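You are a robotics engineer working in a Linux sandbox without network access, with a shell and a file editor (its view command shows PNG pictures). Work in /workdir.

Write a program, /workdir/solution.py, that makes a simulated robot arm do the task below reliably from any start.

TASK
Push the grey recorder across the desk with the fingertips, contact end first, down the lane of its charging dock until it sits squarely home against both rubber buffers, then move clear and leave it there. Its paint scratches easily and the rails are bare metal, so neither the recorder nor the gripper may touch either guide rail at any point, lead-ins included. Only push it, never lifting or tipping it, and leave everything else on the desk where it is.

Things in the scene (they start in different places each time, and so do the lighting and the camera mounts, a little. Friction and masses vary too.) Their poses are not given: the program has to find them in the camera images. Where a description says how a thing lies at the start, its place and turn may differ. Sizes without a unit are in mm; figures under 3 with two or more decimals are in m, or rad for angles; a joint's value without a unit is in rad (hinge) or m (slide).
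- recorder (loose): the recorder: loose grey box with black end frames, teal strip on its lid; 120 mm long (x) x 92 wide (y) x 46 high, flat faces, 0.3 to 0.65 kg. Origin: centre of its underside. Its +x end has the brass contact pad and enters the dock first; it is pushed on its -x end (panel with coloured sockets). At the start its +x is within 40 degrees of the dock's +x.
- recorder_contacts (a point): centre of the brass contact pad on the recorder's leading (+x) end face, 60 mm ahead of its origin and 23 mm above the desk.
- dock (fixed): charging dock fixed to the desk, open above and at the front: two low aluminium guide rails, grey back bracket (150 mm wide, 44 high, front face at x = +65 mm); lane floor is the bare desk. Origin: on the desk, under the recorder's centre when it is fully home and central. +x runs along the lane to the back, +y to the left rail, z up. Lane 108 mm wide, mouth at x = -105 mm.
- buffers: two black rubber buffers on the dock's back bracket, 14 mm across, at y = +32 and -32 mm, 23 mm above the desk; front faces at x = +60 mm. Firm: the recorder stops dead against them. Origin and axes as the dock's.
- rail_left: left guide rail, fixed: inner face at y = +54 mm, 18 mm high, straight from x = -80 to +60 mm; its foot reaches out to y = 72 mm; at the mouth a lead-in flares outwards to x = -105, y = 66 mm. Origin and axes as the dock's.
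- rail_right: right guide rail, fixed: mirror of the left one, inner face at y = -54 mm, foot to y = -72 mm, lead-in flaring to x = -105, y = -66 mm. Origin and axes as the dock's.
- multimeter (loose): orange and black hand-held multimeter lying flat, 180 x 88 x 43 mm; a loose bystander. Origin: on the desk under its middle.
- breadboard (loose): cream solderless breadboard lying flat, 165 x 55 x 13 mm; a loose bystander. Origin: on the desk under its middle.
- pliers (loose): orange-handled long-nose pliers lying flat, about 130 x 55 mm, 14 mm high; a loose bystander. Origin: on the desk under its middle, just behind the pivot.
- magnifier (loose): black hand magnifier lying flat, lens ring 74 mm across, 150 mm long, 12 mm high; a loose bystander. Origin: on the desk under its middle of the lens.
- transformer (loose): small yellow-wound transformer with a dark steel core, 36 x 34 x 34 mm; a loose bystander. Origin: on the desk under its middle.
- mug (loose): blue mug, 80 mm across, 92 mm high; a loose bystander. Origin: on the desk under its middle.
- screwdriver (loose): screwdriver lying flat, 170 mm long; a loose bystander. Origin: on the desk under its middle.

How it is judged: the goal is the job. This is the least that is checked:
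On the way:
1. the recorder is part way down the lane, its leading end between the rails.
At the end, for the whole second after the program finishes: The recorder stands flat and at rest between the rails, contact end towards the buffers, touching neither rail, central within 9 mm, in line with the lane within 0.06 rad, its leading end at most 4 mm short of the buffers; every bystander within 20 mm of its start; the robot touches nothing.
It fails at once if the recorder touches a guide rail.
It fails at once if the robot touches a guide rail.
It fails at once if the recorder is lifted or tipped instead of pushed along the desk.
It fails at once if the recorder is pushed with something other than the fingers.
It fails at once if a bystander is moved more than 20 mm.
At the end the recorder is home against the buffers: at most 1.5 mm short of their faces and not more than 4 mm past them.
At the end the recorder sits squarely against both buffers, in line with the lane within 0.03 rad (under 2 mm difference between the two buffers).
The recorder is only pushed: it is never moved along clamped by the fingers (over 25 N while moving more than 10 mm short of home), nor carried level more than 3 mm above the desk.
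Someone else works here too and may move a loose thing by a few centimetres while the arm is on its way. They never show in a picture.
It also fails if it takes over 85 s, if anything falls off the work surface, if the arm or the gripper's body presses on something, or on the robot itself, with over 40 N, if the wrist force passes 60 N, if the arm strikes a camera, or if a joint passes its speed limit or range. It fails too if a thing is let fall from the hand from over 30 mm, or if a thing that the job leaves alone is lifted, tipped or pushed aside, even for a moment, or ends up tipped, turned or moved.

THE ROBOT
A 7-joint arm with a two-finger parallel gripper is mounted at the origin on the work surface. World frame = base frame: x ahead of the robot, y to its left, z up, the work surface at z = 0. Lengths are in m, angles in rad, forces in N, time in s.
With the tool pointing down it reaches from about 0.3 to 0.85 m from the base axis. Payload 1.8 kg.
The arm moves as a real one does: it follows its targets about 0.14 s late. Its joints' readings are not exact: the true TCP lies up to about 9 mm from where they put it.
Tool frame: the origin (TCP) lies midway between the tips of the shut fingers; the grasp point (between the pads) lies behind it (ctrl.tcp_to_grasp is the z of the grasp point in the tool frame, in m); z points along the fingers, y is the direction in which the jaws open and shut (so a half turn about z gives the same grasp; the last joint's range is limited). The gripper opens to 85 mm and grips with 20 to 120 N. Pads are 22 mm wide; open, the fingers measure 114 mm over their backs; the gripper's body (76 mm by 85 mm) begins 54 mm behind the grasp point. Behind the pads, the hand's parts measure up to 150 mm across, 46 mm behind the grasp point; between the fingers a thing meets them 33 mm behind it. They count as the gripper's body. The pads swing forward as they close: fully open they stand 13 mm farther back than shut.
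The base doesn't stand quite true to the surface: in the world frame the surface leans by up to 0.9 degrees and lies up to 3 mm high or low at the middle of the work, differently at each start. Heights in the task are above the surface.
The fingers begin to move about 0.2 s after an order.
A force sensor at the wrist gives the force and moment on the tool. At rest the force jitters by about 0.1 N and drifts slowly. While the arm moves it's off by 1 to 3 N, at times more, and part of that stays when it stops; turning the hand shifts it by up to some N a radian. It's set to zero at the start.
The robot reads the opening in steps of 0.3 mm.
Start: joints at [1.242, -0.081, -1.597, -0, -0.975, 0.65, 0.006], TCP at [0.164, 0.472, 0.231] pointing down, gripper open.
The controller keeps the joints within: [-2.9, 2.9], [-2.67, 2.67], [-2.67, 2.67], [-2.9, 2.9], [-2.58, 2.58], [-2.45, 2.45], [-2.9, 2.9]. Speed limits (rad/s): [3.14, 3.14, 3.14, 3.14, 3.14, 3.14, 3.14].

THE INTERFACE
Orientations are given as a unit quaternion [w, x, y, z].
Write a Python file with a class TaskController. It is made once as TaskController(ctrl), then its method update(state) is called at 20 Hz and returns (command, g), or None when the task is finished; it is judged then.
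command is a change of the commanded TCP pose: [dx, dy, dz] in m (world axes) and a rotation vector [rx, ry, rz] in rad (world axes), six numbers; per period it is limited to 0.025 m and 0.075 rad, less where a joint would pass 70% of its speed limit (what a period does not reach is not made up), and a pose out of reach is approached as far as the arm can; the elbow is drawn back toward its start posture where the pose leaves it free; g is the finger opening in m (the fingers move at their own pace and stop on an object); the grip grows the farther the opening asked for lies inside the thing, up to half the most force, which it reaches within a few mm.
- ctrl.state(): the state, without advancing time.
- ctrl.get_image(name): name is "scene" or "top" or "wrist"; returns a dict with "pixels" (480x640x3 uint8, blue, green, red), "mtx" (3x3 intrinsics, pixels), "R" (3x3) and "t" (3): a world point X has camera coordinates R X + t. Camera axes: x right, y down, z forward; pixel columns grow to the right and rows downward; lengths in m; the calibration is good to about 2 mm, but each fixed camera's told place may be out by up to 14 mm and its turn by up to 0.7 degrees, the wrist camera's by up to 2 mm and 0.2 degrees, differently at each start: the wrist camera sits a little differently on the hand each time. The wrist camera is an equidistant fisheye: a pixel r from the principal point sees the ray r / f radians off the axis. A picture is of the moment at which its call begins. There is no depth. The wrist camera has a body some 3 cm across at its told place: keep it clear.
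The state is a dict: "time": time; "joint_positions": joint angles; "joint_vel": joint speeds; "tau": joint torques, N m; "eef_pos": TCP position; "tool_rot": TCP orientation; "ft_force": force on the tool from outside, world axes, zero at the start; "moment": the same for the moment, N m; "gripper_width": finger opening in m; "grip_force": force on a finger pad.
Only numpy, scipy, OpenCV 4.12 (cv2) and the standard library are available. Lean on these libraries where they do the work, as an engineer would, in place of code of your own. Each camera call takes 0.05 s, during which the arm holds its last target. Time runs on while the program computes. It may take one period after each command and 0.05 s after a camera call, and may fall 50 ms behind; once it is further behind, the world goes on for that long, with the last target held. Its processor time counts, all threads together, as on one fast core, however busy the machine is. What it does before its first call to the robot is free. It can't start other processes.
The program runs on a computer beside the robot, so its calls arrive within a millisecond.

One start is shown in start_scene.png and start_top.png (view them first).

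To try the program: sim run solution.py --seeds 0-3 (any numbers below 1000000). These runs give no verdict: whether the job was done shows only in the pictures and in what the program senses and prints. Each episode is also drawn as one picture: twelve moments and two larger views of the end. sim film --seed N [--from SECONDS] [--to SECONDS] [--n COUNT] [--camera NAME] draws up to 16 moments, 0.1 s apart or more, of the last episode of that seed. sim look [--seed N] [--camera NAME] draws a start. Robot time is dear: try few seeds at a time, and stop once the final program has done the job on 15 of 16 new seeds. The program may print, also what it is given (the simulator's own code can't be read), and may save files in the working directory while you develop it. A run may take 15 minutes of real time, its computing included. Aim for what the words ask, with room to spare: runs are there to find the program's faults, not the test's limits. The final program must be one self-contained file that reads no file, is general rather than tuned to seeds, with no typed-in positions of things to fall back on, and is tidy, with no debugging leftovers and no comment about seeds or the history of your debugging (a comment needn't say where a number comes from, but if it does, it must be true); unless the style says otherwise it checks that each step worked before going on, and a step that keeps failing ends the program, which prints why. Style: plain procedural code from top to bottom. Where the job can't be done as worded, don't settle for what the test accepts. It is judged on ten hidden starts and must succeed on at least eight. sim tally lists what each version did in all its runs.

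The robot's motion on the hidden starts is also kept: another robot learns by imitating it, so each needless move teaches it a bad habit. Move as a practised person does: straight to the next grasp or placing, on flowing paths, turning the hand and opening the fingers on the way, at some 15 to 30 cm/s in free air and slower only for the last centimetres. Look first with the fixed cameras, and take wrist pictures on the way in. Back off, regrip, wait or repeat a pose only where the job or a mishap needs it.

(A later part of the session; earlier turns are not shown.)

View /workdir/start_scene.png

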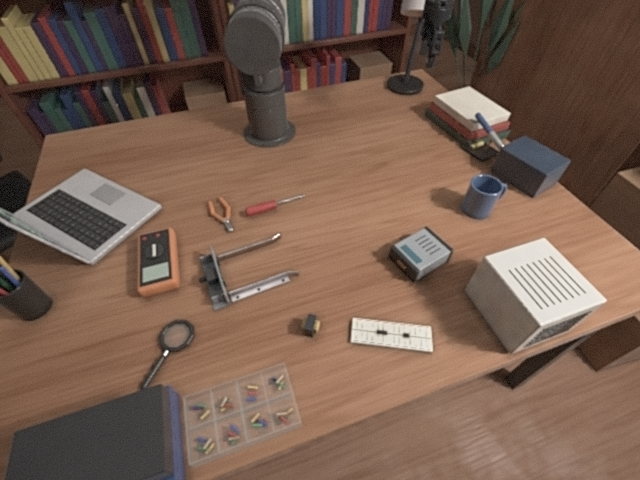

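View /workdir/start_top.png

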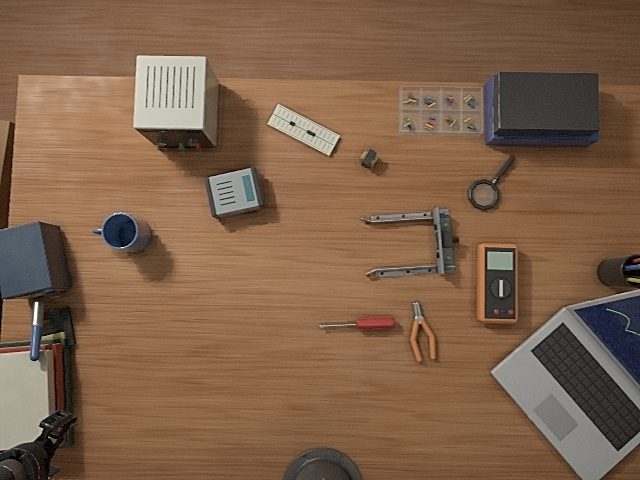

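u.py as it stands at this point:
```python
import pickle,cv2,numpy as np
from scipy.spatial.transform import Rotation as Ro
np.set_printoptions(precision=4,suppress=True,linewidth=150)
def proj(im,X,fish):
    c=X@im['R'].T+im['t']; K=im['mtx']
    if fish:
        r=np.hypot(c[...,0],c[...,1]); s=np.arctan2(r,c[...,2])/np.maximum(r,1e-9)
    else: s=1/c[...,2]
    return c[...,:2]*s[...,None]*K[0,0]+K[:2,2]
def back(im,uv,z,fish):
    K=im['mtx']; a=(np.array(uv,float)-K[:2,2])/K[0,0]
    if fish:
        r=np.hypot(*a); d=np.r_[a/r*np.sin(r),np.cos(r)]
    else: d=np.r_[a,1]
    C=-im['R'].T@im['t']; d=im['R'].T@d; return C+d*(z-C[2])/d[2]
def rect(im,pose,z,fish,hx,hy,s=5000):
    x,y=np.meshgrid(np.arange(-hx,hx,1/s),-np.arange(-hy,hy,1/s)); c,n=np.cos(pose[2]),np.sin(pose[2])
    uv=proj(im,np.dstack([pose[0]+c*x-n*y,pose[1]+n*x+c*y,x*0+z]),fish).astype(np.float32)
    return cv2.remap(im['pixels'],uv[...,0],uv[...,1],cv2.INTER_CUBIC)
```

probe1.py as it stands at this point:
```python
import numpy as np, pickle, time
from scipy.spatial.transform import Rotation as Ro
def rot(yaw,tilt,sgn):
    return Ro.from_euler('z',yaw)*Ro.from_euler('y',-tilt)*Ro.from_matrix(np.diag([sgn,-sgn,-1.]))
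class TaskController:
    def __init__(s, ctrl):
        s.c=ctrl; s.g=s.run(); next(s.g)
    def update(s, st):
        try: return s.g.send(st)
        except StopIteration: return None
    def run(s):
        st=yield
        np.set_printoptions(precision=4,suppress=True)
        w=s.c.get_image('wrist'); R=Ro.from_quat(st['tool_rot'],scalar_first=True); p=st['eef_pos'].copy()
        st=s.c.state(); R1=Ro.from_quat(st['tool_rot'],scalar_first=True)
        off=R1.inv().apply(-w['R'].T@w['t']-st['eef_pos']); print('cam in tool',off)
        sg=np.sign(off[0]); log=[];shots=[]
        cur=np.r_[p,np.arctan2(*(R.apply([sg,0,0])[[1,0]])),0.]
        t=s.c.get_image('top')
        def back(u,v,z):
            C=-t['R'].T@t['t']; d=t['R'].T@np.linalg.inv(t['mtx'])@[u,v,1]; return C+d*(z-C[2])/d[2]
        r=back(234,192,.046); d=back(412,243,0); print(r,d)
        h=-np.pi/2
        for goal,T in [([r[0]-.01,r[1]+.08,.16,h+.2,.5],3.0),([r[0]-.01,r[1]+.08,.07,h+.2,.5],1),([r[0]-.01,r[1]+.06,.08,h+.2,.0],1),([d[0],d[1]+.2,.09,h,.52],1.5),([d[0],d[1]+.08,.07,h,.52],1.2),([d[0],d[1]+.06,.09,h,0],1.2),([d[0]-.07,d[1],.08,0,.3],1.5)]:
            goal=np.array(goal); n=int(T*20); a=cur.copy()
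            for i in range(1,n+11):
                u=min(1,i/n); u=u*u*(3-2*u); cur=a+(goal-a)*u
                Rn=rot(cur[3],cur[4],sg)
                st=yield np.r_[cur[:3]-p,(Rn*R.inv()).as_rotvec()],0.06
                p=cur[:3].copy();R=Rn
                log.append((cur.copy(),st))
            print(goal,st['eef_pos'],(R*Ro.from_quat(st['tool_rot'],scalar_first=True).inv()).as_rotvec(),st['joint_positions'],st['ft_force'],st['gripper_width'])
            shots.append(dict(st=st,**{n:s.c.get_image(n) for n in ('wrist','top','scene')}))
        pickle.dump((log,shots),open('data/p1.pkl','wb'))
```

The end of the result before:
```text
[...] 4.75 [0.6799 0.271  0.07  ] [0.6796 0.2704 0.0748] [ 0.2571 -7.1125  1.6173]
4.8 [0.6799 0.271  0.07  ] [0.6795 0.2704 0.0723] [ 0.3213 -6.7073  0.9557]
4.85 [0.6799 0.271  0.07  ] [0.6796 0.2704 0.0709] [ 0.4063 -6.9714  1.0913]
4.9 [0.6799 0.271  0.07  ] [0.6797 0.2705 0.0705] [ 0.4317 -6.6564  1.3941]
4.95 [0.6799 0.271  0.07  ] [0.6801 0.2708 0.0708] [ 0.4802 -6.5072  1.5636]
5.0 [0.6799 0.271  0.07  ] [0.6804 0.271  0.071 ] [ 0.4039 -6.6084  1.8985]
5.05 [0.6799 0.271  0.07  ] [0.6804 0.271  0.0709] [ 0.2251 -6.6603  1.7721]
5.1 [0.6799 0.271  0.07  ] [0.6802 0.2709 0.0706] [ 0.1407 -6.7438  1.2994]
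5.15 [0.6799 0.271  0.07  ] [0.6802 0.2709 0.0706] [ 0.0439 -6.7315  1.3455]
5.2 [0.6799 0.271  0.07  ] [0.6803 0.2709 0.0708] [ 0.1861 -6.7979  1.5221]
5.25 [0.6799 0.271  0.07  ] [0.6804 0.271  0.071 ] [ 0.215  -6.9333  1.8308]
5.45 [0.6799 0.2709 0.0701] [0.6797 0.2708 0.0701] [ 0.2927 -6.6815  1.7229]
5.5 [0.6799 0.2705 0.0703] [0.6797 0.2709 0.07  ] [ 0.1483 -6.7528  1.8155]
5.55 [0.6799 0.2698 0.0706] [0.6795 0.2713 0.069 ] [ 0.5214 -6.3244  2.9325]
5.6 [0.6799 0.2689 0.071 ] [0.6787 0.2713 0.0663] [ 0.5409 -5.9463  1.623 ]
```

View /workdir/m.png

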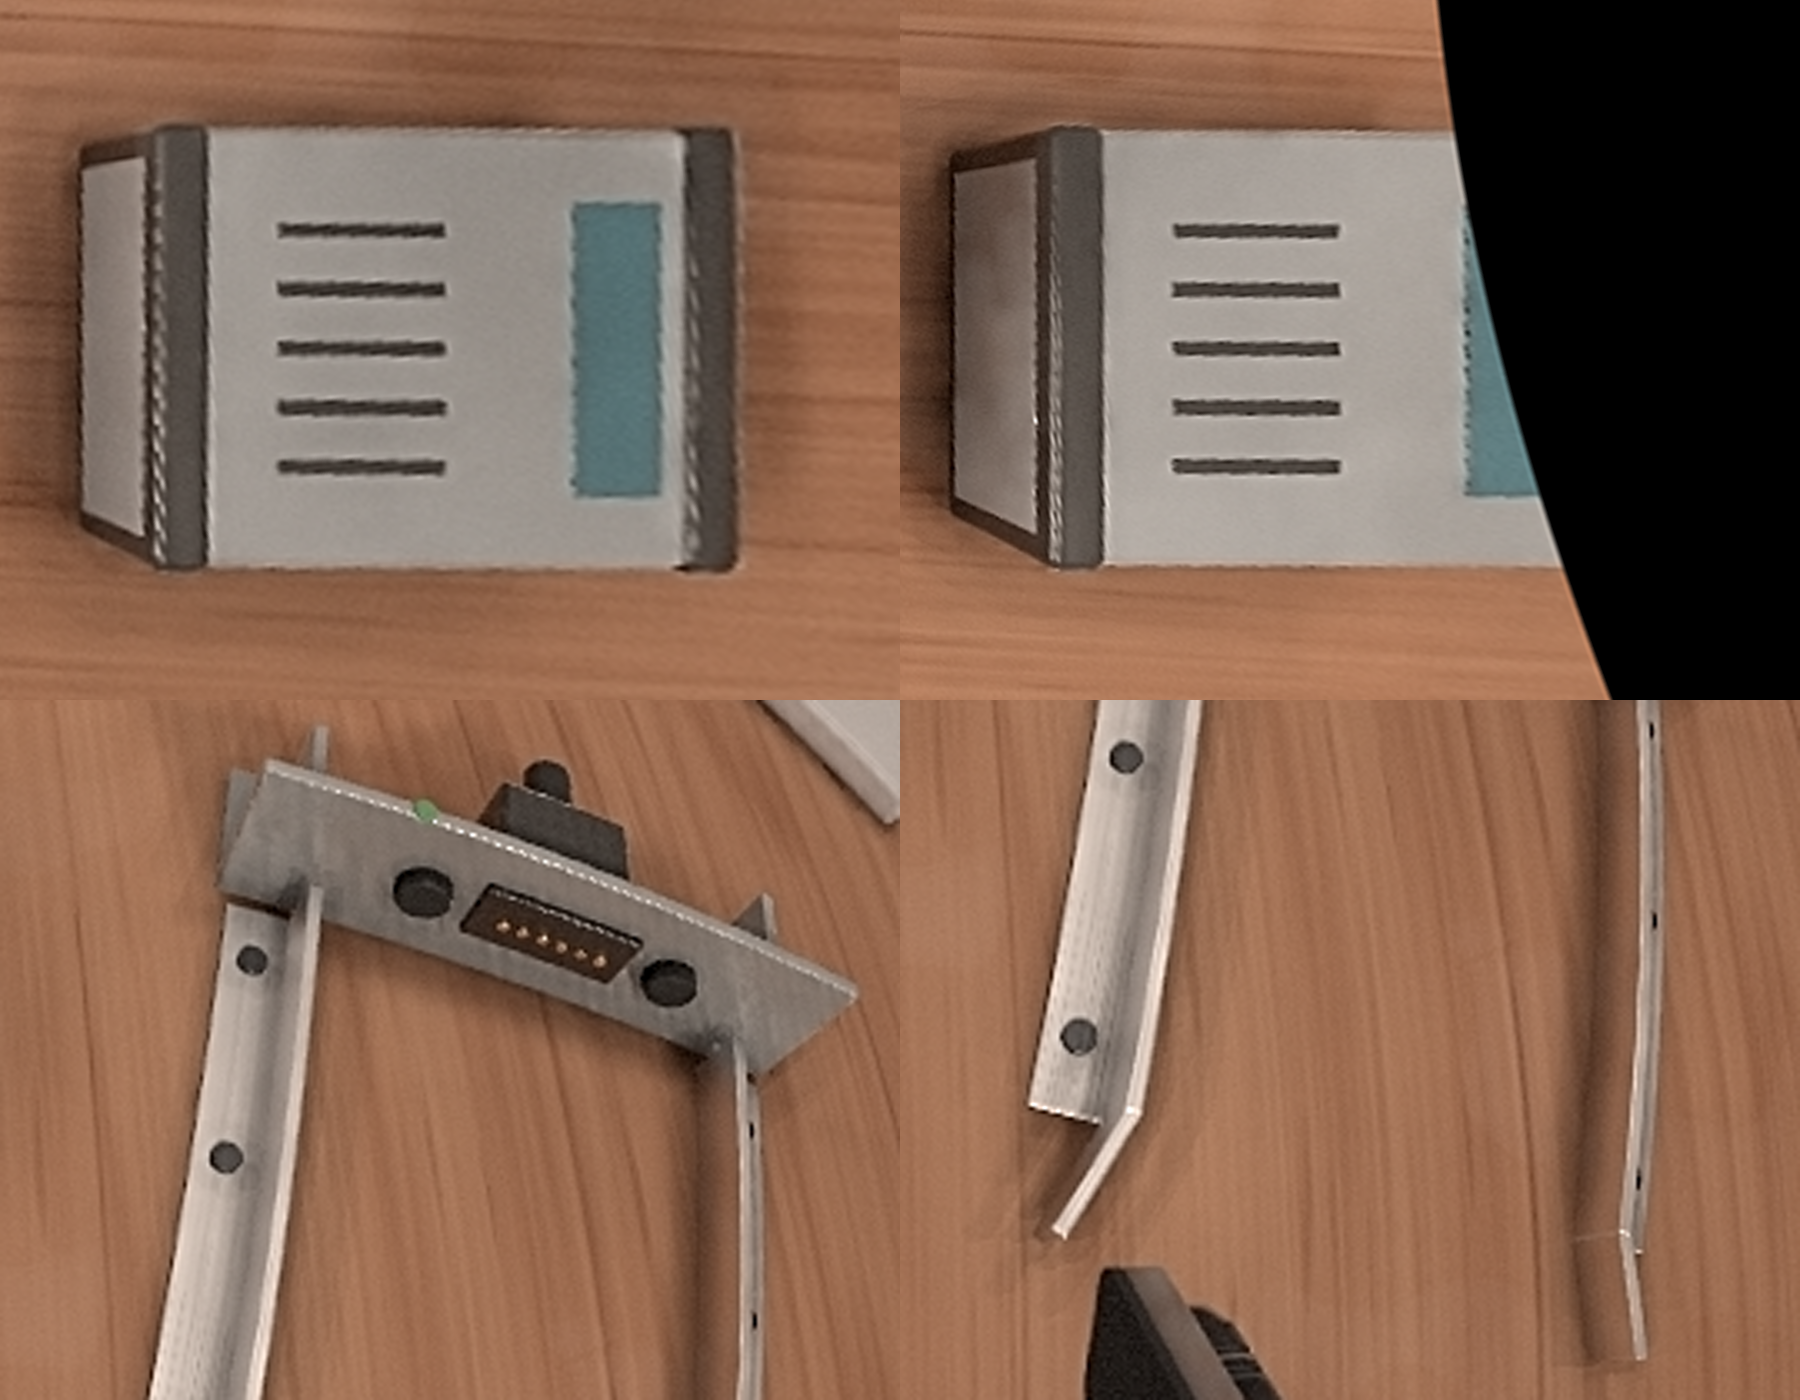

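```bash
cd /workdir; cat > part1.py <<'E'
"""Push the recorder into its charging dock with two fingertips.

The top camera finds the recorder, the dock and whatever else lies on the desk. A planner
chooses the fewest pushes that bring the recorder onto the lane's axis: one push on the rear
panel where there is room, otherwise a push on a side first. The wrist camera tracks the
recorder and the rails on the way, and the wrist force tells when the buffers are reached.

A planar pose is (x, y, yaw); an object pose adds the desk's height, (x, y, yaw, z).
A hand pose is (x, y, yaw, z, tilt): the point midway between the fingertips' leading edges,
the direction of the push, and how far the hand leans back. Units are m, rad, N and s.
"""
from types import SimpleNamespace

import cv2
import numpy as np
from scipy.optimize import differential_evolution, least_squares
from scipy.spatial.transform import Rotation

cv2.setNumThreads(1)


class Stop(Exception):
    """The job cannot go on; the message says why."""


# ---------------------------------------------------------------- planar geometry

def wrap(angle):
    return (angle + np.pi) % (2 * np.pi) - np.pi


def turn(angle, xy):
    c, s = np.cos(angle), np.sin(angle)
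    xy = np.asarray(xy, float)
    return np.stack([c * xy[..., 0] - s * xy[..., 1], s * xy[..., 0] + c * xy[..., 1]], -1)


def compose(frame, pose):
    """A planar pose given in `frame`, in the frame's own parent."""
    return np.r_[frame[:2] + turn(frame[2], pose[:2]), frame[2] + pose[2]]


def relative(frame, pose):
    """The planar pose as seen from `frame`."""
    return np.r_[turn(-frame[2], pose[:2] - frame[:2]), wrap(pose[2] - frame[2])]


def place(pose, points):
    """World positions of points given in an object's frame."""
    xy = pose[:2] + turn(pose[2], points[..., :2])
    return np.concatenate([xy, points[..., 2:] + pose[3]], -1)


def box(x0, x1, y0, y1):
    return np.array([(x0, y0), (x1, y0), (x1, y1), (x0, y1)])


# ---------------------------------------------------------------- the recorder and the dock

HALF_LENGTH, HALF_WIDTH, LID = 0.060, 0.046, 0.046
LANE, RAIL_TOP, MOUTH = 0.054, 0.018, -0.105
BRIGHT, WARM = 0, 1     # picture channels: log brightness, and red minus blue


def edge_model(lines):
    """Sample edges given in mm as (start, end, z, channel); the channel is higher on the left."""
    points, normals, channels = [], [], []
    for start, end, z, channel in lines:
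        start, along = np.array(start, float), np.subtract(end, start)
        length = np.linalg.norm(along)
        count = max(1, int(length / 4))
        for share in (np.arange(count) + 0.5) / count:
            points.append(np.r_[start + share * along, z] / 1000)
            normals.append([-along[1] / length, along[0] / length, 0])
            channels.append(channel)
    return dict(points=np.array(points), normals=np.array(normals), channels=np.array(channels))


def with_mirror(lines):
    return lines + [((b[0], -b[1]), (a[0], -a[1]), z, channel) for a, b, z, channel in lines]


def outline(corners, z, channel):
    """The edges round an anticlockwise polygon in which the channel is low."""
    return [(b, a, z, channel) for a, b in zip(corners, np.roll(corners, -1, 0))]


SLOTS = [box(-35, -1, y - 1.4, y + 1.4) for y in (-24, -12, 0, 12, 24)]
STRIP = box(25, 43, -30, 30)
RAIL_PLAN = [box(-80, 60, 54, 72), np.array([(-105, 66), (-80, 54), (-80, 57), (-104, 69)])]
DOCK_PLAN = RAIL_PLAN + [part * (1, -1) for part in RAIL_PLAN] + [box(65, 95, -75, 75)]

# "paint" is the look from above in the plane at "height": (polygon in mm, BRIGHT, WARM),
# the first entry being the ground on which the rest is drawn.
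RECORDER = SimpleNamespace(
    height=LID, channels=[BRIGHT, WARM],
    paint=[(box(-58, 58, -44, 44), -0.8, 0), (box(-49, 49, -44, 44), 0, 0), (STRIP, -0.3, -0.8)]
    + [(slot, -0.9, 0) for slot in SLOTS],
    **edge_model(outline(STRIP, 46, WARM)
                 + [line for slot in SLOTS for line in outline(slot, 46, BRIGHT)]
                 + [((-49, 40), (-49, -40), 46, BRIGHT), ((49, -40), (49, 40), 46, BRIGHT)]))
DOCK = SimpleNamespace(
    height=0.010, channels=[WARM],
    paint=[(box(-115, 105, -90, 90), 0, 1)] + [(part, 0, 0) for part in DOCK_PLAN],
    **edge_model(with_mirror([
        ((-78, 72), (56, 72), 3, WARM),             # outer edge of the foot
        ((-80, 63), (-80, 71.5), 3, WARM),          # front end of the foot
        ((50, 54), (-78, 54), 18, WARM),            # inner top edge of the rail
        ((-81, 54.5), (-104, 65.5), 18, WARM),      # top edges of the lead-in
        ((-103.5, 68.6), (-85, 59.7), 18, WARM),
        ((65, 48), (65, 16), 0, WARM)])))           # bottom edge of the bracket


# ---------------------------------------------------------------- seeing

def take_picture(ctrl, name):
    shot = ctrl.get_image(name)
    blue, green, red = cv2.split(cv2.GaussianBlur(shot["pixels"].astype(np.float32), (3, 3), 0.7))
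    total = blue + green + red + 20
    R, t = np.asarray(shot["R"]), np.asarray(shot["t"])
    return SimpleNamespace(
        planes=cv2.merge([np.log(total), 4 * (red - blue) / total, 4 * (red - green) / total]),
        R=R, t=t, K=np.asarray(shot["mtx"]), eye=-R.T @ t, wrist=name == "wrist")


def project(view, points):
    local = points @ view.R.T + view.t
    if view.wrist:
        radius = np.maximum(np.hypot(local[..., 0], local[..., 1]), 1e-9)
        scale = np.arctan2(radius, local[..., 2]) / radius
    else:
        scale = 1 / local[..., 2]
    return local[..., :2] * scale[..., None] * np.diag(view.K)[:2] + view.K[:2, 2]


def sample(view, points):
    pixels = project(view, points).astype(np.float32)
    return cv2.remap(view.planes, pixels, None, cv2.INTER_LINEAR, borderMode=cv2.BORDER_REPLICATE)


def visible(view, points, recorder=None):
    """Which points are in the picture, hidden neither by the hand nor by the recorder."""
    u, v = project(view, points).T
    seen = (u > 4) & (u < 635) & (v > 4) & (v < 475)
    if view.wrist:
        seen &= (v < 300) | ((u > 290) & (u < 415) & (v < 420))     # above or between the fingers
    if recorder is not None:
        for height in (LID, 0.6 * LID):
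            share = (recorder[3] + height - view.eye[2]) / (points[:, 2:] - view.eye[2])
            crossing = view.eye + share * (points - view.eye)
            local = np.abs(turn(-recorder[2], crossing[:, :2] - recorder[:2]))
            seen &= (local > (HALF_LENGTH + 0.003, HALF_WIDTH + 0.003)).any(1)
    return seen


def grid(low, high, cell, z):
    x, y = np.meshgrid(np.arange(low[0], high[0], cell), np.arange(low[1], high[1], cell))
    return np.dstack([x, y, np.full_like(x, z)])


def fill(canvas, corners, value):
    cv2.fillPoly(canvas, [np.round(corners * 16).astype(np.int32)], value, shift=4)


def search(view, model, centre, reach, yaws, cell):
    """Template search within `reach` of the object pose `centre`: (best pose, correlation)."""
    low, high = model.paint[0][0][0], model.paint[0][0][2]
    drawing = np.zeros((high[1] - low[1], high[0] - low[0], 2), np.float32)
    for polygon, *colour in model.paint:
        fill(drawing, polygon - low, colour)
    size = np.round((high - low) / 1000 / cell).astype(int)
    template = cv2.resize(drawing, tuple(size), interpolation=cv2.INTER_AREA)[..., model.channels]
    span = reach + high.max() / 1000 + 0.03
    ground = sample(view, place(np.r_[centre[:2], 0, centre[3]],
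                                grid((-span, -span), (span, span), cell, model.height)))
    ground = cv2.GaussianBlur(ground[..., model.channels], (3, 3), 0.6)
    best, best_score = centre, -1.0
    for yaw in yaws:
        spin = cv2.getRotationMatrix2D((span / cell, span / cell), np.degrees(yaw), 1)
        turned = cv2.warpAffine(ground, spin, ground.shape[1::-1], borderMode=cv2.BORDER_REFLECT)
        _, score, _, corner = cv2.minMaxLoc(cv2.matchTemplate(turned, template, cv2.TM_CCOEFF_NORMED))
        if score > best_score:
            origin = (np.array(corner) - 0.5) * cell - span - low / 1000
            best, best_score = np.r_[centre[:2] + turn(yaw, origin), yaw, centre[3]], score
    return best, best_score


def fit_edges(view, model, guess, spread, reaches, recorder=None):
    """Fit the model's edges to the picture, from a guess with the given spread.

    Returns the pose, the number of edge samples that agree with it and the number in view.
    """
    pose = guess.copy()
    pixel = np.linalg.norm(view.eye - place(pose, model.points).mean(0)) / view.K[0, 0]
    for reach in reaches:
        seen = visible(view, place(pose, model.points), recorder)
        if seen.sum() < 10:
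            return guess, 0, seen.sum()
        points, normals, channels = model.points[seen], model.normals[seen], model.channels[seen]
        rows = np.arange(len(points))
        steps = int(reach / pixel) + 3
        offsets = np.arange(-steps, steps + 1) * pixel
        lines = place(pose, points[:, None] + offsets[:, None] * normals[:, None])
        profiles = sample(view, lines)[rows, :, channels]
        rise = profiles[:, 2:] - profiles[:, :-2]
        peak = 1 + np.argmax((rise / (1 + (offsets[1:-1] / (1.5 * reach)) ** 2))[:, 1:-1], 1)
        before, top, after = (rise[rows, peak + k] for k in (-1, 0, 1))
        found = (top > 0.07) & (top >= before) & (top >= after)
        if found.sum() < 10:
            return guess, 0, seen.sum()
        shift = offsets[peak + 1] + pixel * 0.5 * (after - before) / np.maximum(2 * top - before - after, 1e-6)
        rays = (place(pose, points + shift[:, None] * normals) - view.eye)[found]
        points, normals = points[found], normals[found]

        def misfit(trial):
            hits = view.eye + rays * (points[:, 2:] + trial[3] - view.eye[2]) / rays[:, 2:]
            local = turn(-trial[2], hits[:, :2] - trial[:2]) - points[:, :2]
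            return np.r_[(local * normals[:, :2]).sum(1) / pixel, (trial - guess) / spread]

        result = least_squares(misfit, pose, loss="cauchy", x_scale=spread, max_nfev=12, ftol=1e-3)
        pose = result.x
    return pose, int((np.abs(result.fun[:-4]) < 1.5).sum()), seen.sum()


def find_from_top(view, model, centre, reach, yaws):
    """The object's pose in the top camera's own frame, or None."""
    pose, _ = search(view, model, centre, reach, yaws, 0.006 if reach > 0.1 else 0.004)
    pose, score = search(view, model, pose, 0.0, pose[2] + np.linspace(-0.12, 0.12, 7), 0.002)
    pose, agreeing, in_view = fit_edges(view, model, pose, np.array([0.01, 0.01, 0.1, 1e-4]), (0.004, 0.003))
    view.dbg = (score, agreeing, in_view)
    return pose if score > 0.55 and agreeing > 0.5 * in_view else None
E
cat > t1.py <<'E'
from u import *
import time
exec(open('part1.py').read())
log,sh=pickle.load(open('data/p1.pkl','rb'))
class C:
    def __init__(s,d): s.d=d
    def get_image(s,n): return s.d[n]
d0=pickle.load(open('data/'+[f for f in __import__('os').listdir('data') if f.startswith('p0')][0],'rb'))
def looks(s):
    im=dict(d0['top']); 
    if s: im['pixels']=cv2.imread(f'pics/look_{s if s<9 else s+2}.png')
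    return take_picture(C({'top':im}),'top')
def overlay(pix,view,model,pose,k=3):
    o=cv2.resize(pix,None,fx=k,fy=k,interpolation=cv2.INTER_CUBIC)
    for p in project(view,place(pose,model.points)): cv2.circle(o,tuple(int(x) for x in (p+.5)*k),1,(0,255,0),-1)
    return o
if __name__=='__main__':
  for s in range(0,41):
    v=looks(s);t=time.time()
    r=find_from_top(v,RECORDER,np.array([.55,0,0,0]),.4,np.arange(-np.pi,np.pi,.2));a=v.dbg;t1=time.time()
    d=find_from_top(v,DOCK,np.array([.55,0,0,0]),.4,r[2]+np.arange(-.8,.81,.1))
    print(s,r,d,np.round(a,2),np.round(v.dbg,2),round(t1-t,2),round(time.time()-t1,2),relative(d,r) if d is not None else 0)
    if s==0: r0,dk0=r,d
  for i in (0,1,2):
    v=take_picture(C(sh[i]),'wrist');t=time.time()
    p,sc=search(v,RECORDER,r0,.05,r0[2]+np.linspace(-.3,.3,7),.002);t1=time.time()
    print(p,sc,fit_edges(v,RECORDER,p,np.array([.01,.01,.1,.01]),(.004,.002)),t1-t,time.time()-t1)
  O=[]
  for i in (3,4,5):
    v=take_picture(C(sh[i]),'wrist')
    p,sc=search(v,DOCK,dk0,.03,dk0[2]+np.linspace(-.05,.05,3),.002)
    f=fit_edges(v,DOCK,p,np.array([.01,.01,.1,.01]),(.008,.004,.002));print(p,sc,f)
    O.append(overlay(sh[i]['wrist']['pixels'],v,DOCK,f[0])[:1050,-800:])
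  cv2.imwrite('m.png',np.hstack(O))
E
python3 t1.py
```

View /workdir/m.png

```text
Traceback (most recent call last):
  File "/workdir/t1.py", line 3, in <module>
    exec(open('part1.py').read())
    ~~~~^^^^^^^^^^^^^^^^^^^^^^^^^
  File "<string>", line 95, in <module>
TypeError: types.SimpleNamespace() got multiple values for keyword argument 'channels'
```

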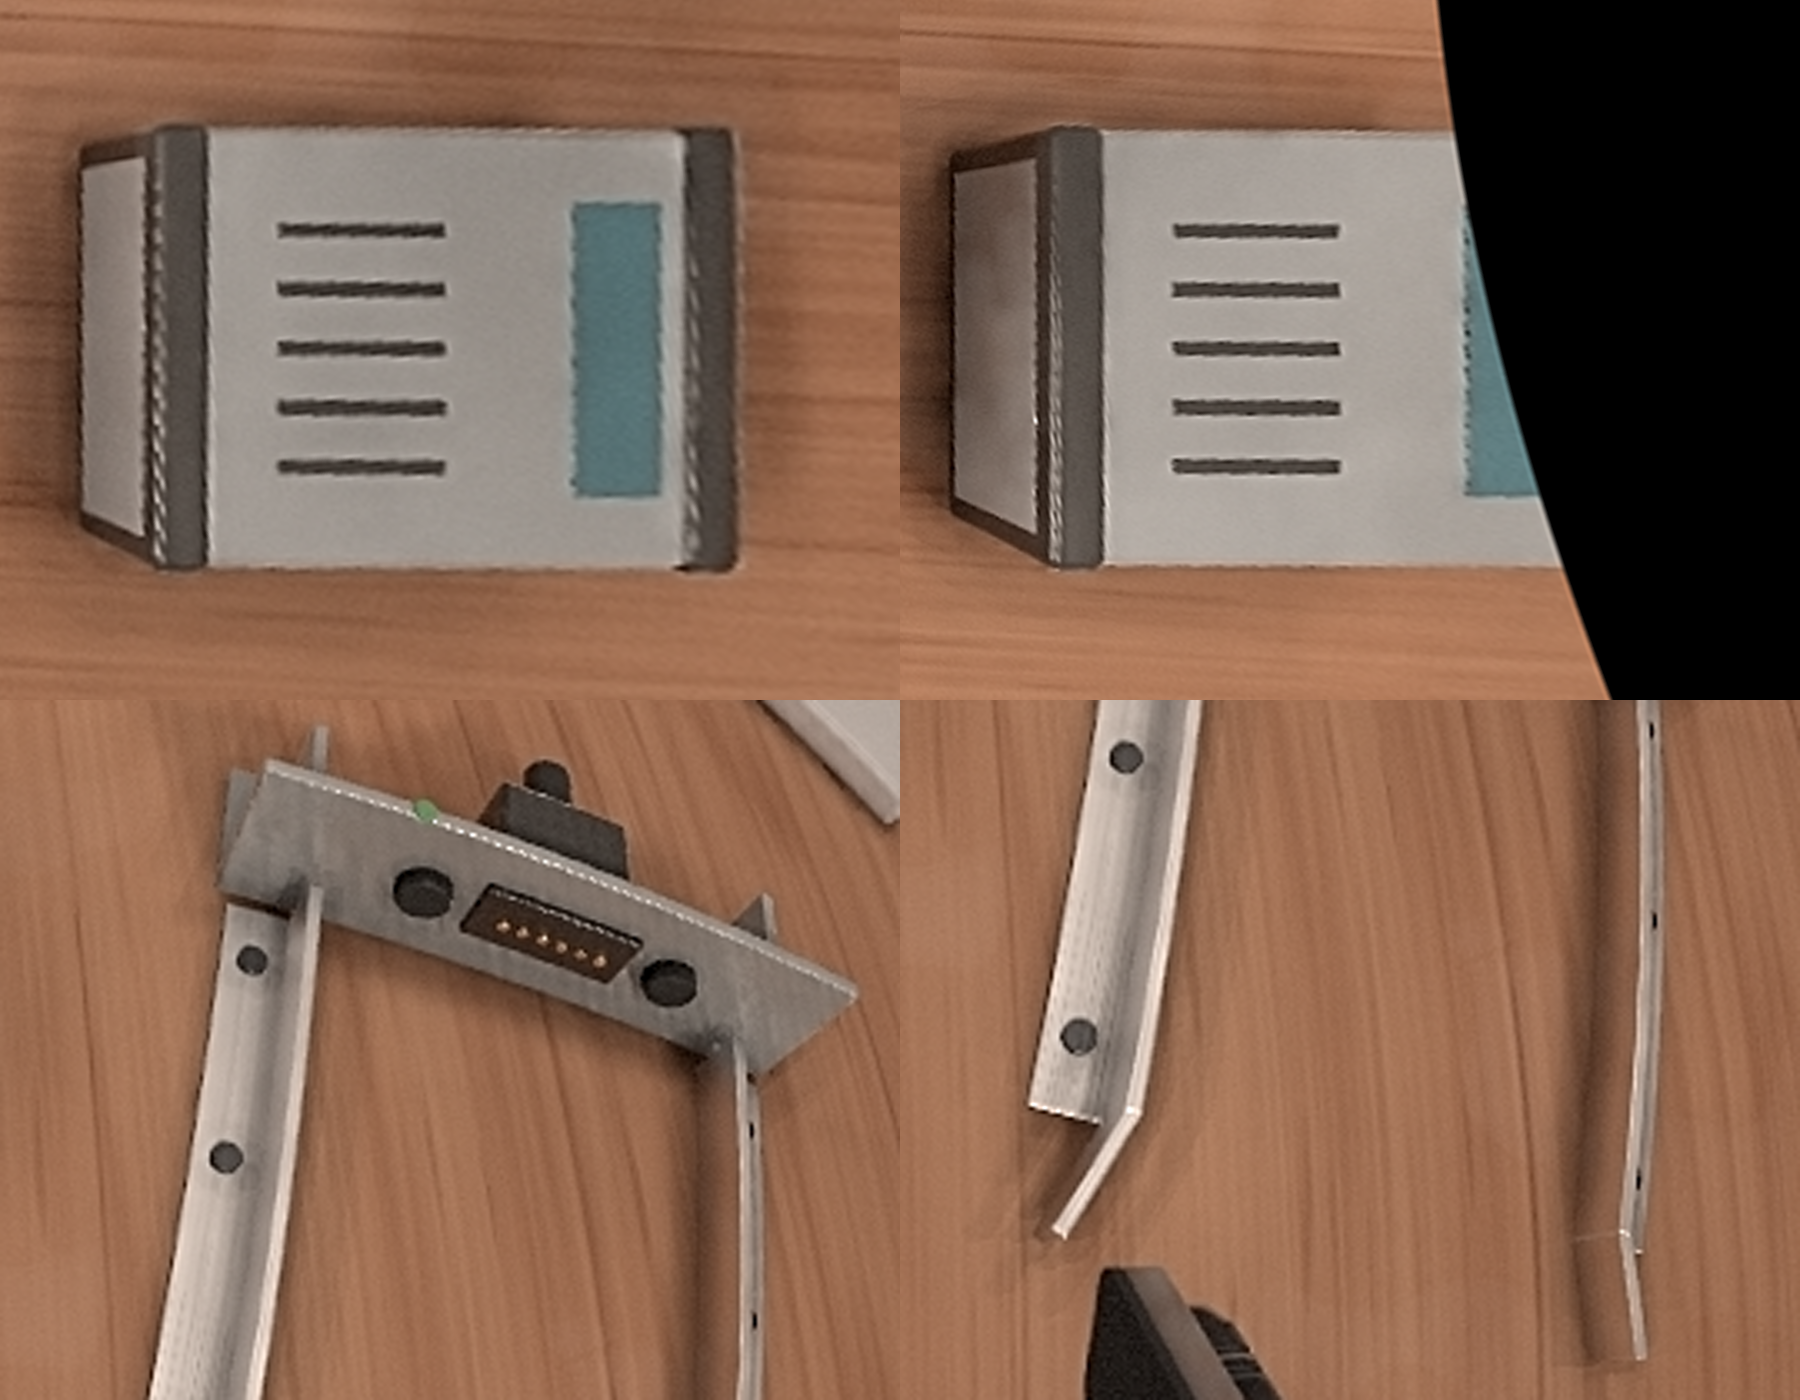

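```bash
cd /workdir; sed -i 's/height=LID, channels=/height=LID, painted=/; s/height=0.010, channels=/height=0.010, painted=/; s/\[\.\.\., model.channels\]/[..., model.painted]/' part1.py; python3 t1.py
```

View /workdir/m.png

```text
0 [ 0.7045  0.1026 -1.534   0.    ] [ 0.4543 -0.228  -1.8226  0.    ] [  0.86 131.   168.  ] [  0.92 140.   172.  ] 0.1 0.03 [-0.3825  0.16    0.2886]
1 [ 0.5776  0.0749 -1.5412 -0.    ] [ 0.4878 -0.2039 -1.3401 -0.    ] [  0.79 127.   168.  ] [  0.93 142.   172.  ] 0.09 0.02 [-0.2508  0.1511 -0.2011]
2 [ 0.6298  0.1177 -2.026  -0.    ] [ 0.4785 -0.236  -1.8017 -0.    ] [  0.81 117.   168.  ] [  0.9  87.  172. ] 0.09 0.03 [-0.3789  0.0663 -0.2243]
3 [ 0.6524  0.0118 -1.859  -0.    ] [ 0.5291 -0.1821 -1.5666 -0.    ] [  0.82 119.   168.  ] [  0.92 101.   172.  ] 0.1 0.02 [-0.1934  0.1241 -0.2924]
4 [ 0.5648  0.0813 -2.1124 -0.    ] [ 0.6704 -0.1386 -1.8132 -0.    ] [  0.77 109.   168.  ] [  0.87  99.   172.  ] 0.1 0.02 [-0.1881 -0.1553 -0.2991]
5 [ 0.5069  0.2046 -1.7876 -0.    ] [ 0.5863 -0.175  -1.6835 -0.    ] [  0.83 123.   168.  ] [  0.92 125.   172.  ] 0.09 0.02 [-0.3682 -0.1216 -0.104 ]
6 [ 0.5424  0.2195 -1.6259 -0.    ] [ 0.4381 -0.0937 -1.6535 -0.    ] [  0.81 120.   168.  ] [  0.92 111.   172.  ] 0.08 0.02 [-0.3208  0.0781  0.0276]
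7 [ 0.6013  0.2012 -1.5334 -0.    ] [ 0.5747 -0.1292 -1.7484  0.    ] [  0.84 116.   168.  ] [  0.91 109.   172.  ] 0.08 0.02 [-0.3299 -0.0322  0.2151]
8 [ 0.5134  0.1123 -1.7269 -0.    ] [ 0.6088 -0.1395 -1.469  -0.    ] [  0.83 117.   168.  ] [  0.94 120.   172.  ] 0.08 0.02 [-0.2602 -0.0694 -0.2579]
9 [ 0.6501  0.0679 -1.1497 -0.    ] [ 0.6414 -0.1908 -1.4214 -0.    ] [  0.79  99.   168.  ] [  0.9 124.  172. ] 0.08 0.02 [-0.2545  0.0471  0.2717]
10 [ 0.516   0.1114 -1.3795 -0.    ] [ 0.6175 -0.1792 -1.79   -0.    ] [  0.77 103.   168.  ] [  0.92 136.   172.  ] 0.08 0.02 [-0.2617 -0.1622  0.4105]
11 [ 0.6395  0.1942 -1.9378 -0.    ] [ 0.4258 -0.2309 -1.8104 -0.    ] [  0.75 120.   168.  ] [  0.91 107.   172.  ] 0.09 0.02 [-0.4638  0.1066 -0.1273]
12 [ 0.6338  0.2223 -1.6344 -0.    ] [ 0.5728 -0.0501 -1.7561 -0.    ] [  0.84 125.   168.  ] [  0.91 124.   172.  ] 0.09 0.02 [-0.279   0.0098  0.1217]
13 [ 0.4605  0.1875 -1.7063 -0.    ] [ 0.644  -0.105  -1.6941 -0.    ] [  0.79 120.   168.  ] [  0.91 129.   172.  ] 0.09 0.02 [-0.2676 -0.2181 -0.0123]
14 [ 0.5298  0.2252 -1.1587 -0.    ] [ 0.5427 -0.1018 -1.423  -0.    ] [  0.82 130.   168.  ] [  0.92 136.   172.  ] 0.09 0.02 [-0.3253  0.0353  0.2643]
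15 [ 0.4948  0.1265 -1.7046 -0.    ] [ 0.6936 -0.069  -1.8332 -0.    ] [  0.77 113.   168.  ] [  0.9 122.  172. ] 0.09 0.02 [-0.1372 -0.2426  0.1286]
16 [ 0.5981  0.1229 -1.5363 -0.    ] [ 0.6596 -0.1841 -1.6391 -0.    ] [  0.77 113.   168.  ] [  0.91 123.   172.  ] 0.09 0.02 [-0.3021 -0.0823  0.1029]
17 [ 0.4471  0.0702 -1.753  -0.    ] [ 0.546  -0.1518 -1.6659 -0.    ] [  0.83 116.   168.  ] [  0.92 119.   172.  ] 0.09 0.02 [-0.2116 -0.1195 -0.087 ]
18 [ 0.6074  0.1722 -1.3355 -0.    ] [ 0.5045 -0.1982 -1.8227 -0.    ] [  0.77 102.   168.  ] [  0.92 102.   172.  ] 0.09 0.02 [-0.3843  0.0074  0.4872]
19 [ 0.4452  0.1655 -1.7316 -0.    ] [ 0.6038 -0.1103 -1.8072 -0.    ] [  0.78 112.   168.  ] [  0.92 127.   172.  ] 0.09 0.02 [-0.231  -0.2188  0.0755]
20 [ 0.4863  0.1029 -1.1129 -0.    ] [ 0.6076 -0.2234 -1.573  -0.    ] [  0.82 107.   168.  ] [  0.91 106.   172.  ] 0.09 0.02 [-0.3261 -0.1221  0.4601]
21 [ 0.6736  0.2405 -1.8052  0.    ] [ 0.5445 -0.0376 -1.7746 -0.    ] [  0.83 124.   168.  ] [  0.91 152.   172.  ] 0.09 0.02 [-0.2985  0.0702 -0.0305]
22 [ 0.6906  0.1869 -1.3278 -0.    ] [ 0.4909 -0.1317 -1.498  -0.    ] [  0.85 120.   168.  ] [  0.92  98.   172.  ] 0.09 0.02 [-0.3033  0.2223  0.1702]
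23 [ 0.601   0.2321 -1.5683 -0.    ] [ 0.6494 -0.158  -1.801  -0.    ] [  0.8 128.  168. ] [  0.92 134.   172.  ] 0.08 0.02 [-0.3688 -0.1361  0.2327]
24 [ 0.6501  0.119  -2.1423 -0.    ] [ 0.6435 -0.0922 -1.6082 -0.    ] [  0.8 111.  168. ] [  0.91 117.   172.  ] 0.08 0.02 [-0.2113 -0.0013 -0.5341]
25 [ 0.5737  0.0875 -1.1709 -0.    ] [ 0.4958 -0.1316 -1.6224 -0.    ] [  0.75 127.   168.  ] [  0.91  97.   172.  ] 0.08 0.02 [-0.2228  0.0665  0.4516]
26 [ 0.6721  0.0806 -2.0888 -0.    ] [ 0.6811 -0.1392 -1.4983 -0.    ] [  0.8 117.  168. ] [  0.92 138.   172.  ] 0.09 0.02 [-0.2199  0.0069 -0.5905]
27 [ 0.5847  0.2088 -1.4995 -0.    ] [ 0.6938 -0.1386 -1.6949 -0.    ] [  0.81 125.   168.  ] [  0.92 116.   172.  ] 0.09 0.02 [-0.3312 -0.1513  0.1953]
28 [ 0.567   0.1223 -1.4026 -0.    ] [ 0.4642 -0.0765 -1.8287 -0.    ] [  0.8 110.  168. ] [  0.92 145.   172.  ] 0.09 0.02 [-0.2184  0.0487  0.4261]
29 [ 0.6076  0.1041 -1.7182  0.    ] [ 0.5925 -0.1711 -1.4806  0.    ] [  0.83 113.   168.  ] [  0.92 140.   172.  ] 0.09 0.02 [-0.2727  0.0398 -0.2376]
30 [ 0.5315  0.0845 -1.7132 -0.    ] [ 0.635  -0.1675 -1.5098 -0.    ] [  0.8 114.  168. ] [  0.9 126.  172. ] 0.09 0.02 [-0.2578 -0.0879 -0.2034]
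31 [ 0.5552  0.0083 -1.7804 -0.    ] [ 0.5004 -0.1832 -1.6132 -0.    ] [  0.81 117.   168.  ] [  0.91 110.   172.  ] 0.09 0.02 [-0.1937  0.0466 -0.1672]
32 [ 0.6912  0.0843 -1.3372  0.    ] [ 0.5112 -0.1019 -1.6456  0.    ] [  0.84 111.   168.  ] [  0.93 128.   172.  ] 0.09 0.02 [-0.1991  0.1656  0.3084]
33 [ 0.5323  0.2331 -1.3167  0.    ] [ 0.6088 -0.1084 -1.7302 -0.    ] [  0.83 121.   168.  ] [  0.92 125.   172.  ] 0.09 0.02 [-0.325  -0.1297  0.4135]
34 [ 0.5367  0.1664 -1.4509 -0.    ] [ 0.4288 -0.0371 -1.5328 -0.    ] [  0.77 111.   168.  ] [  0.92 117.   172.  ] 0.08 0.02 [-0.1993  0.1155  0.0819]
35 [ 0.4676  0.1223 -1.1291 -0.    ] [ 0.458  -0.1179 -1.3458 -0.    ] [  0.8 113.  168. ] [  0.92 110.   172.  ] 0.09 0.02 [-0.232   0.063   0.2167]
36 [ 0.6999  0.1631 -1.5172  0.    ] [ 0.5378 -0.0741 -1.6478  0.    ] [  0.83 107.   168.  ] [  0.93 109.   172.  ] 0.09 0.02 [-0.2491  0.1434  0.1306]
37 [ 0.6504  0.12   -1.607   0.    ] [ 0.4417 -0.2298 -1.6078  0.    ] [  0.83 104.   168.  ] [  0.92 121.   172.  ] 0.09 0.02 [-0.3572  0.1956  0.0008]
38 [ 0.631   0.1778 -1.6241 -0.    ] [ 0.5443 -0.242  -1.539  -0.    ] [  0.8 119.  168. ] [  0.91 106.   172.  ] 0.08 0.02 [-0.4169  0.1    -0.0851]
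39 [ 0.5929  0.0636 -1.8285 -0.    ] [ 0.6618 -0.2205 -1.6806 -0.    ] [  0.78 124.   168.  ] [  0.9 123.  172. ] 0.09 0.02 [-0.2749 -0.0996 -0.1479]
40 [ 0.5355  0.108  -1.8795 -0.    ] [ 0.4729 -0.126  -1.7933 -0.    ] [  0.78 112.   168.  ] [  0.93 124.   172.  ] 0.09 0.02 [-0.2421  0.0094 -0.0862]
[ 0.6895  0.103  -1.534   0.    ] 0.8465462327003479 (array([ 0.6891,  0.0978, -1.5216, -0.0067]), 145, np.int64(168)) 0.015247583389282227 0.005469083786010742
[ 0.6895  0.101  -1.534   0.    ] 0.6938956379890442 (array([ 0.6892,  0.0997, -1.5187, -0.0031]), 114, np.int64(121)) 0.014797687530517578 0.005718231201171875
[ 0.6898  0.0995 -1.434   0.    ] 0.3989759385585785 (array([ 0.6881,  0.1   , -1.5209, -0.0039]), 59, np.int64(61)) 0.015459060668945312 0.006125450134277344
[ 0.4463 -0.2187 -1.8226  0.    ] 0.7319399118423462 (array([ 0.443 , -0.2289, -1.8125, -0.0028]), 114, np.int64(158))
[ 0.4427 -0.2348 -1.7726  0.    ] 0.7162793278694153 (array([ 0.4425, -0.229 , -1.8127, -0.0038]), 131, np.int64(158))
[ 0.4443 -0.227  -1.7726  0.    ] 0.7122757434844971 (array([ 0.4424, -0.2279, -1.8106, -0.0041]), 131, np.int64(170))
```

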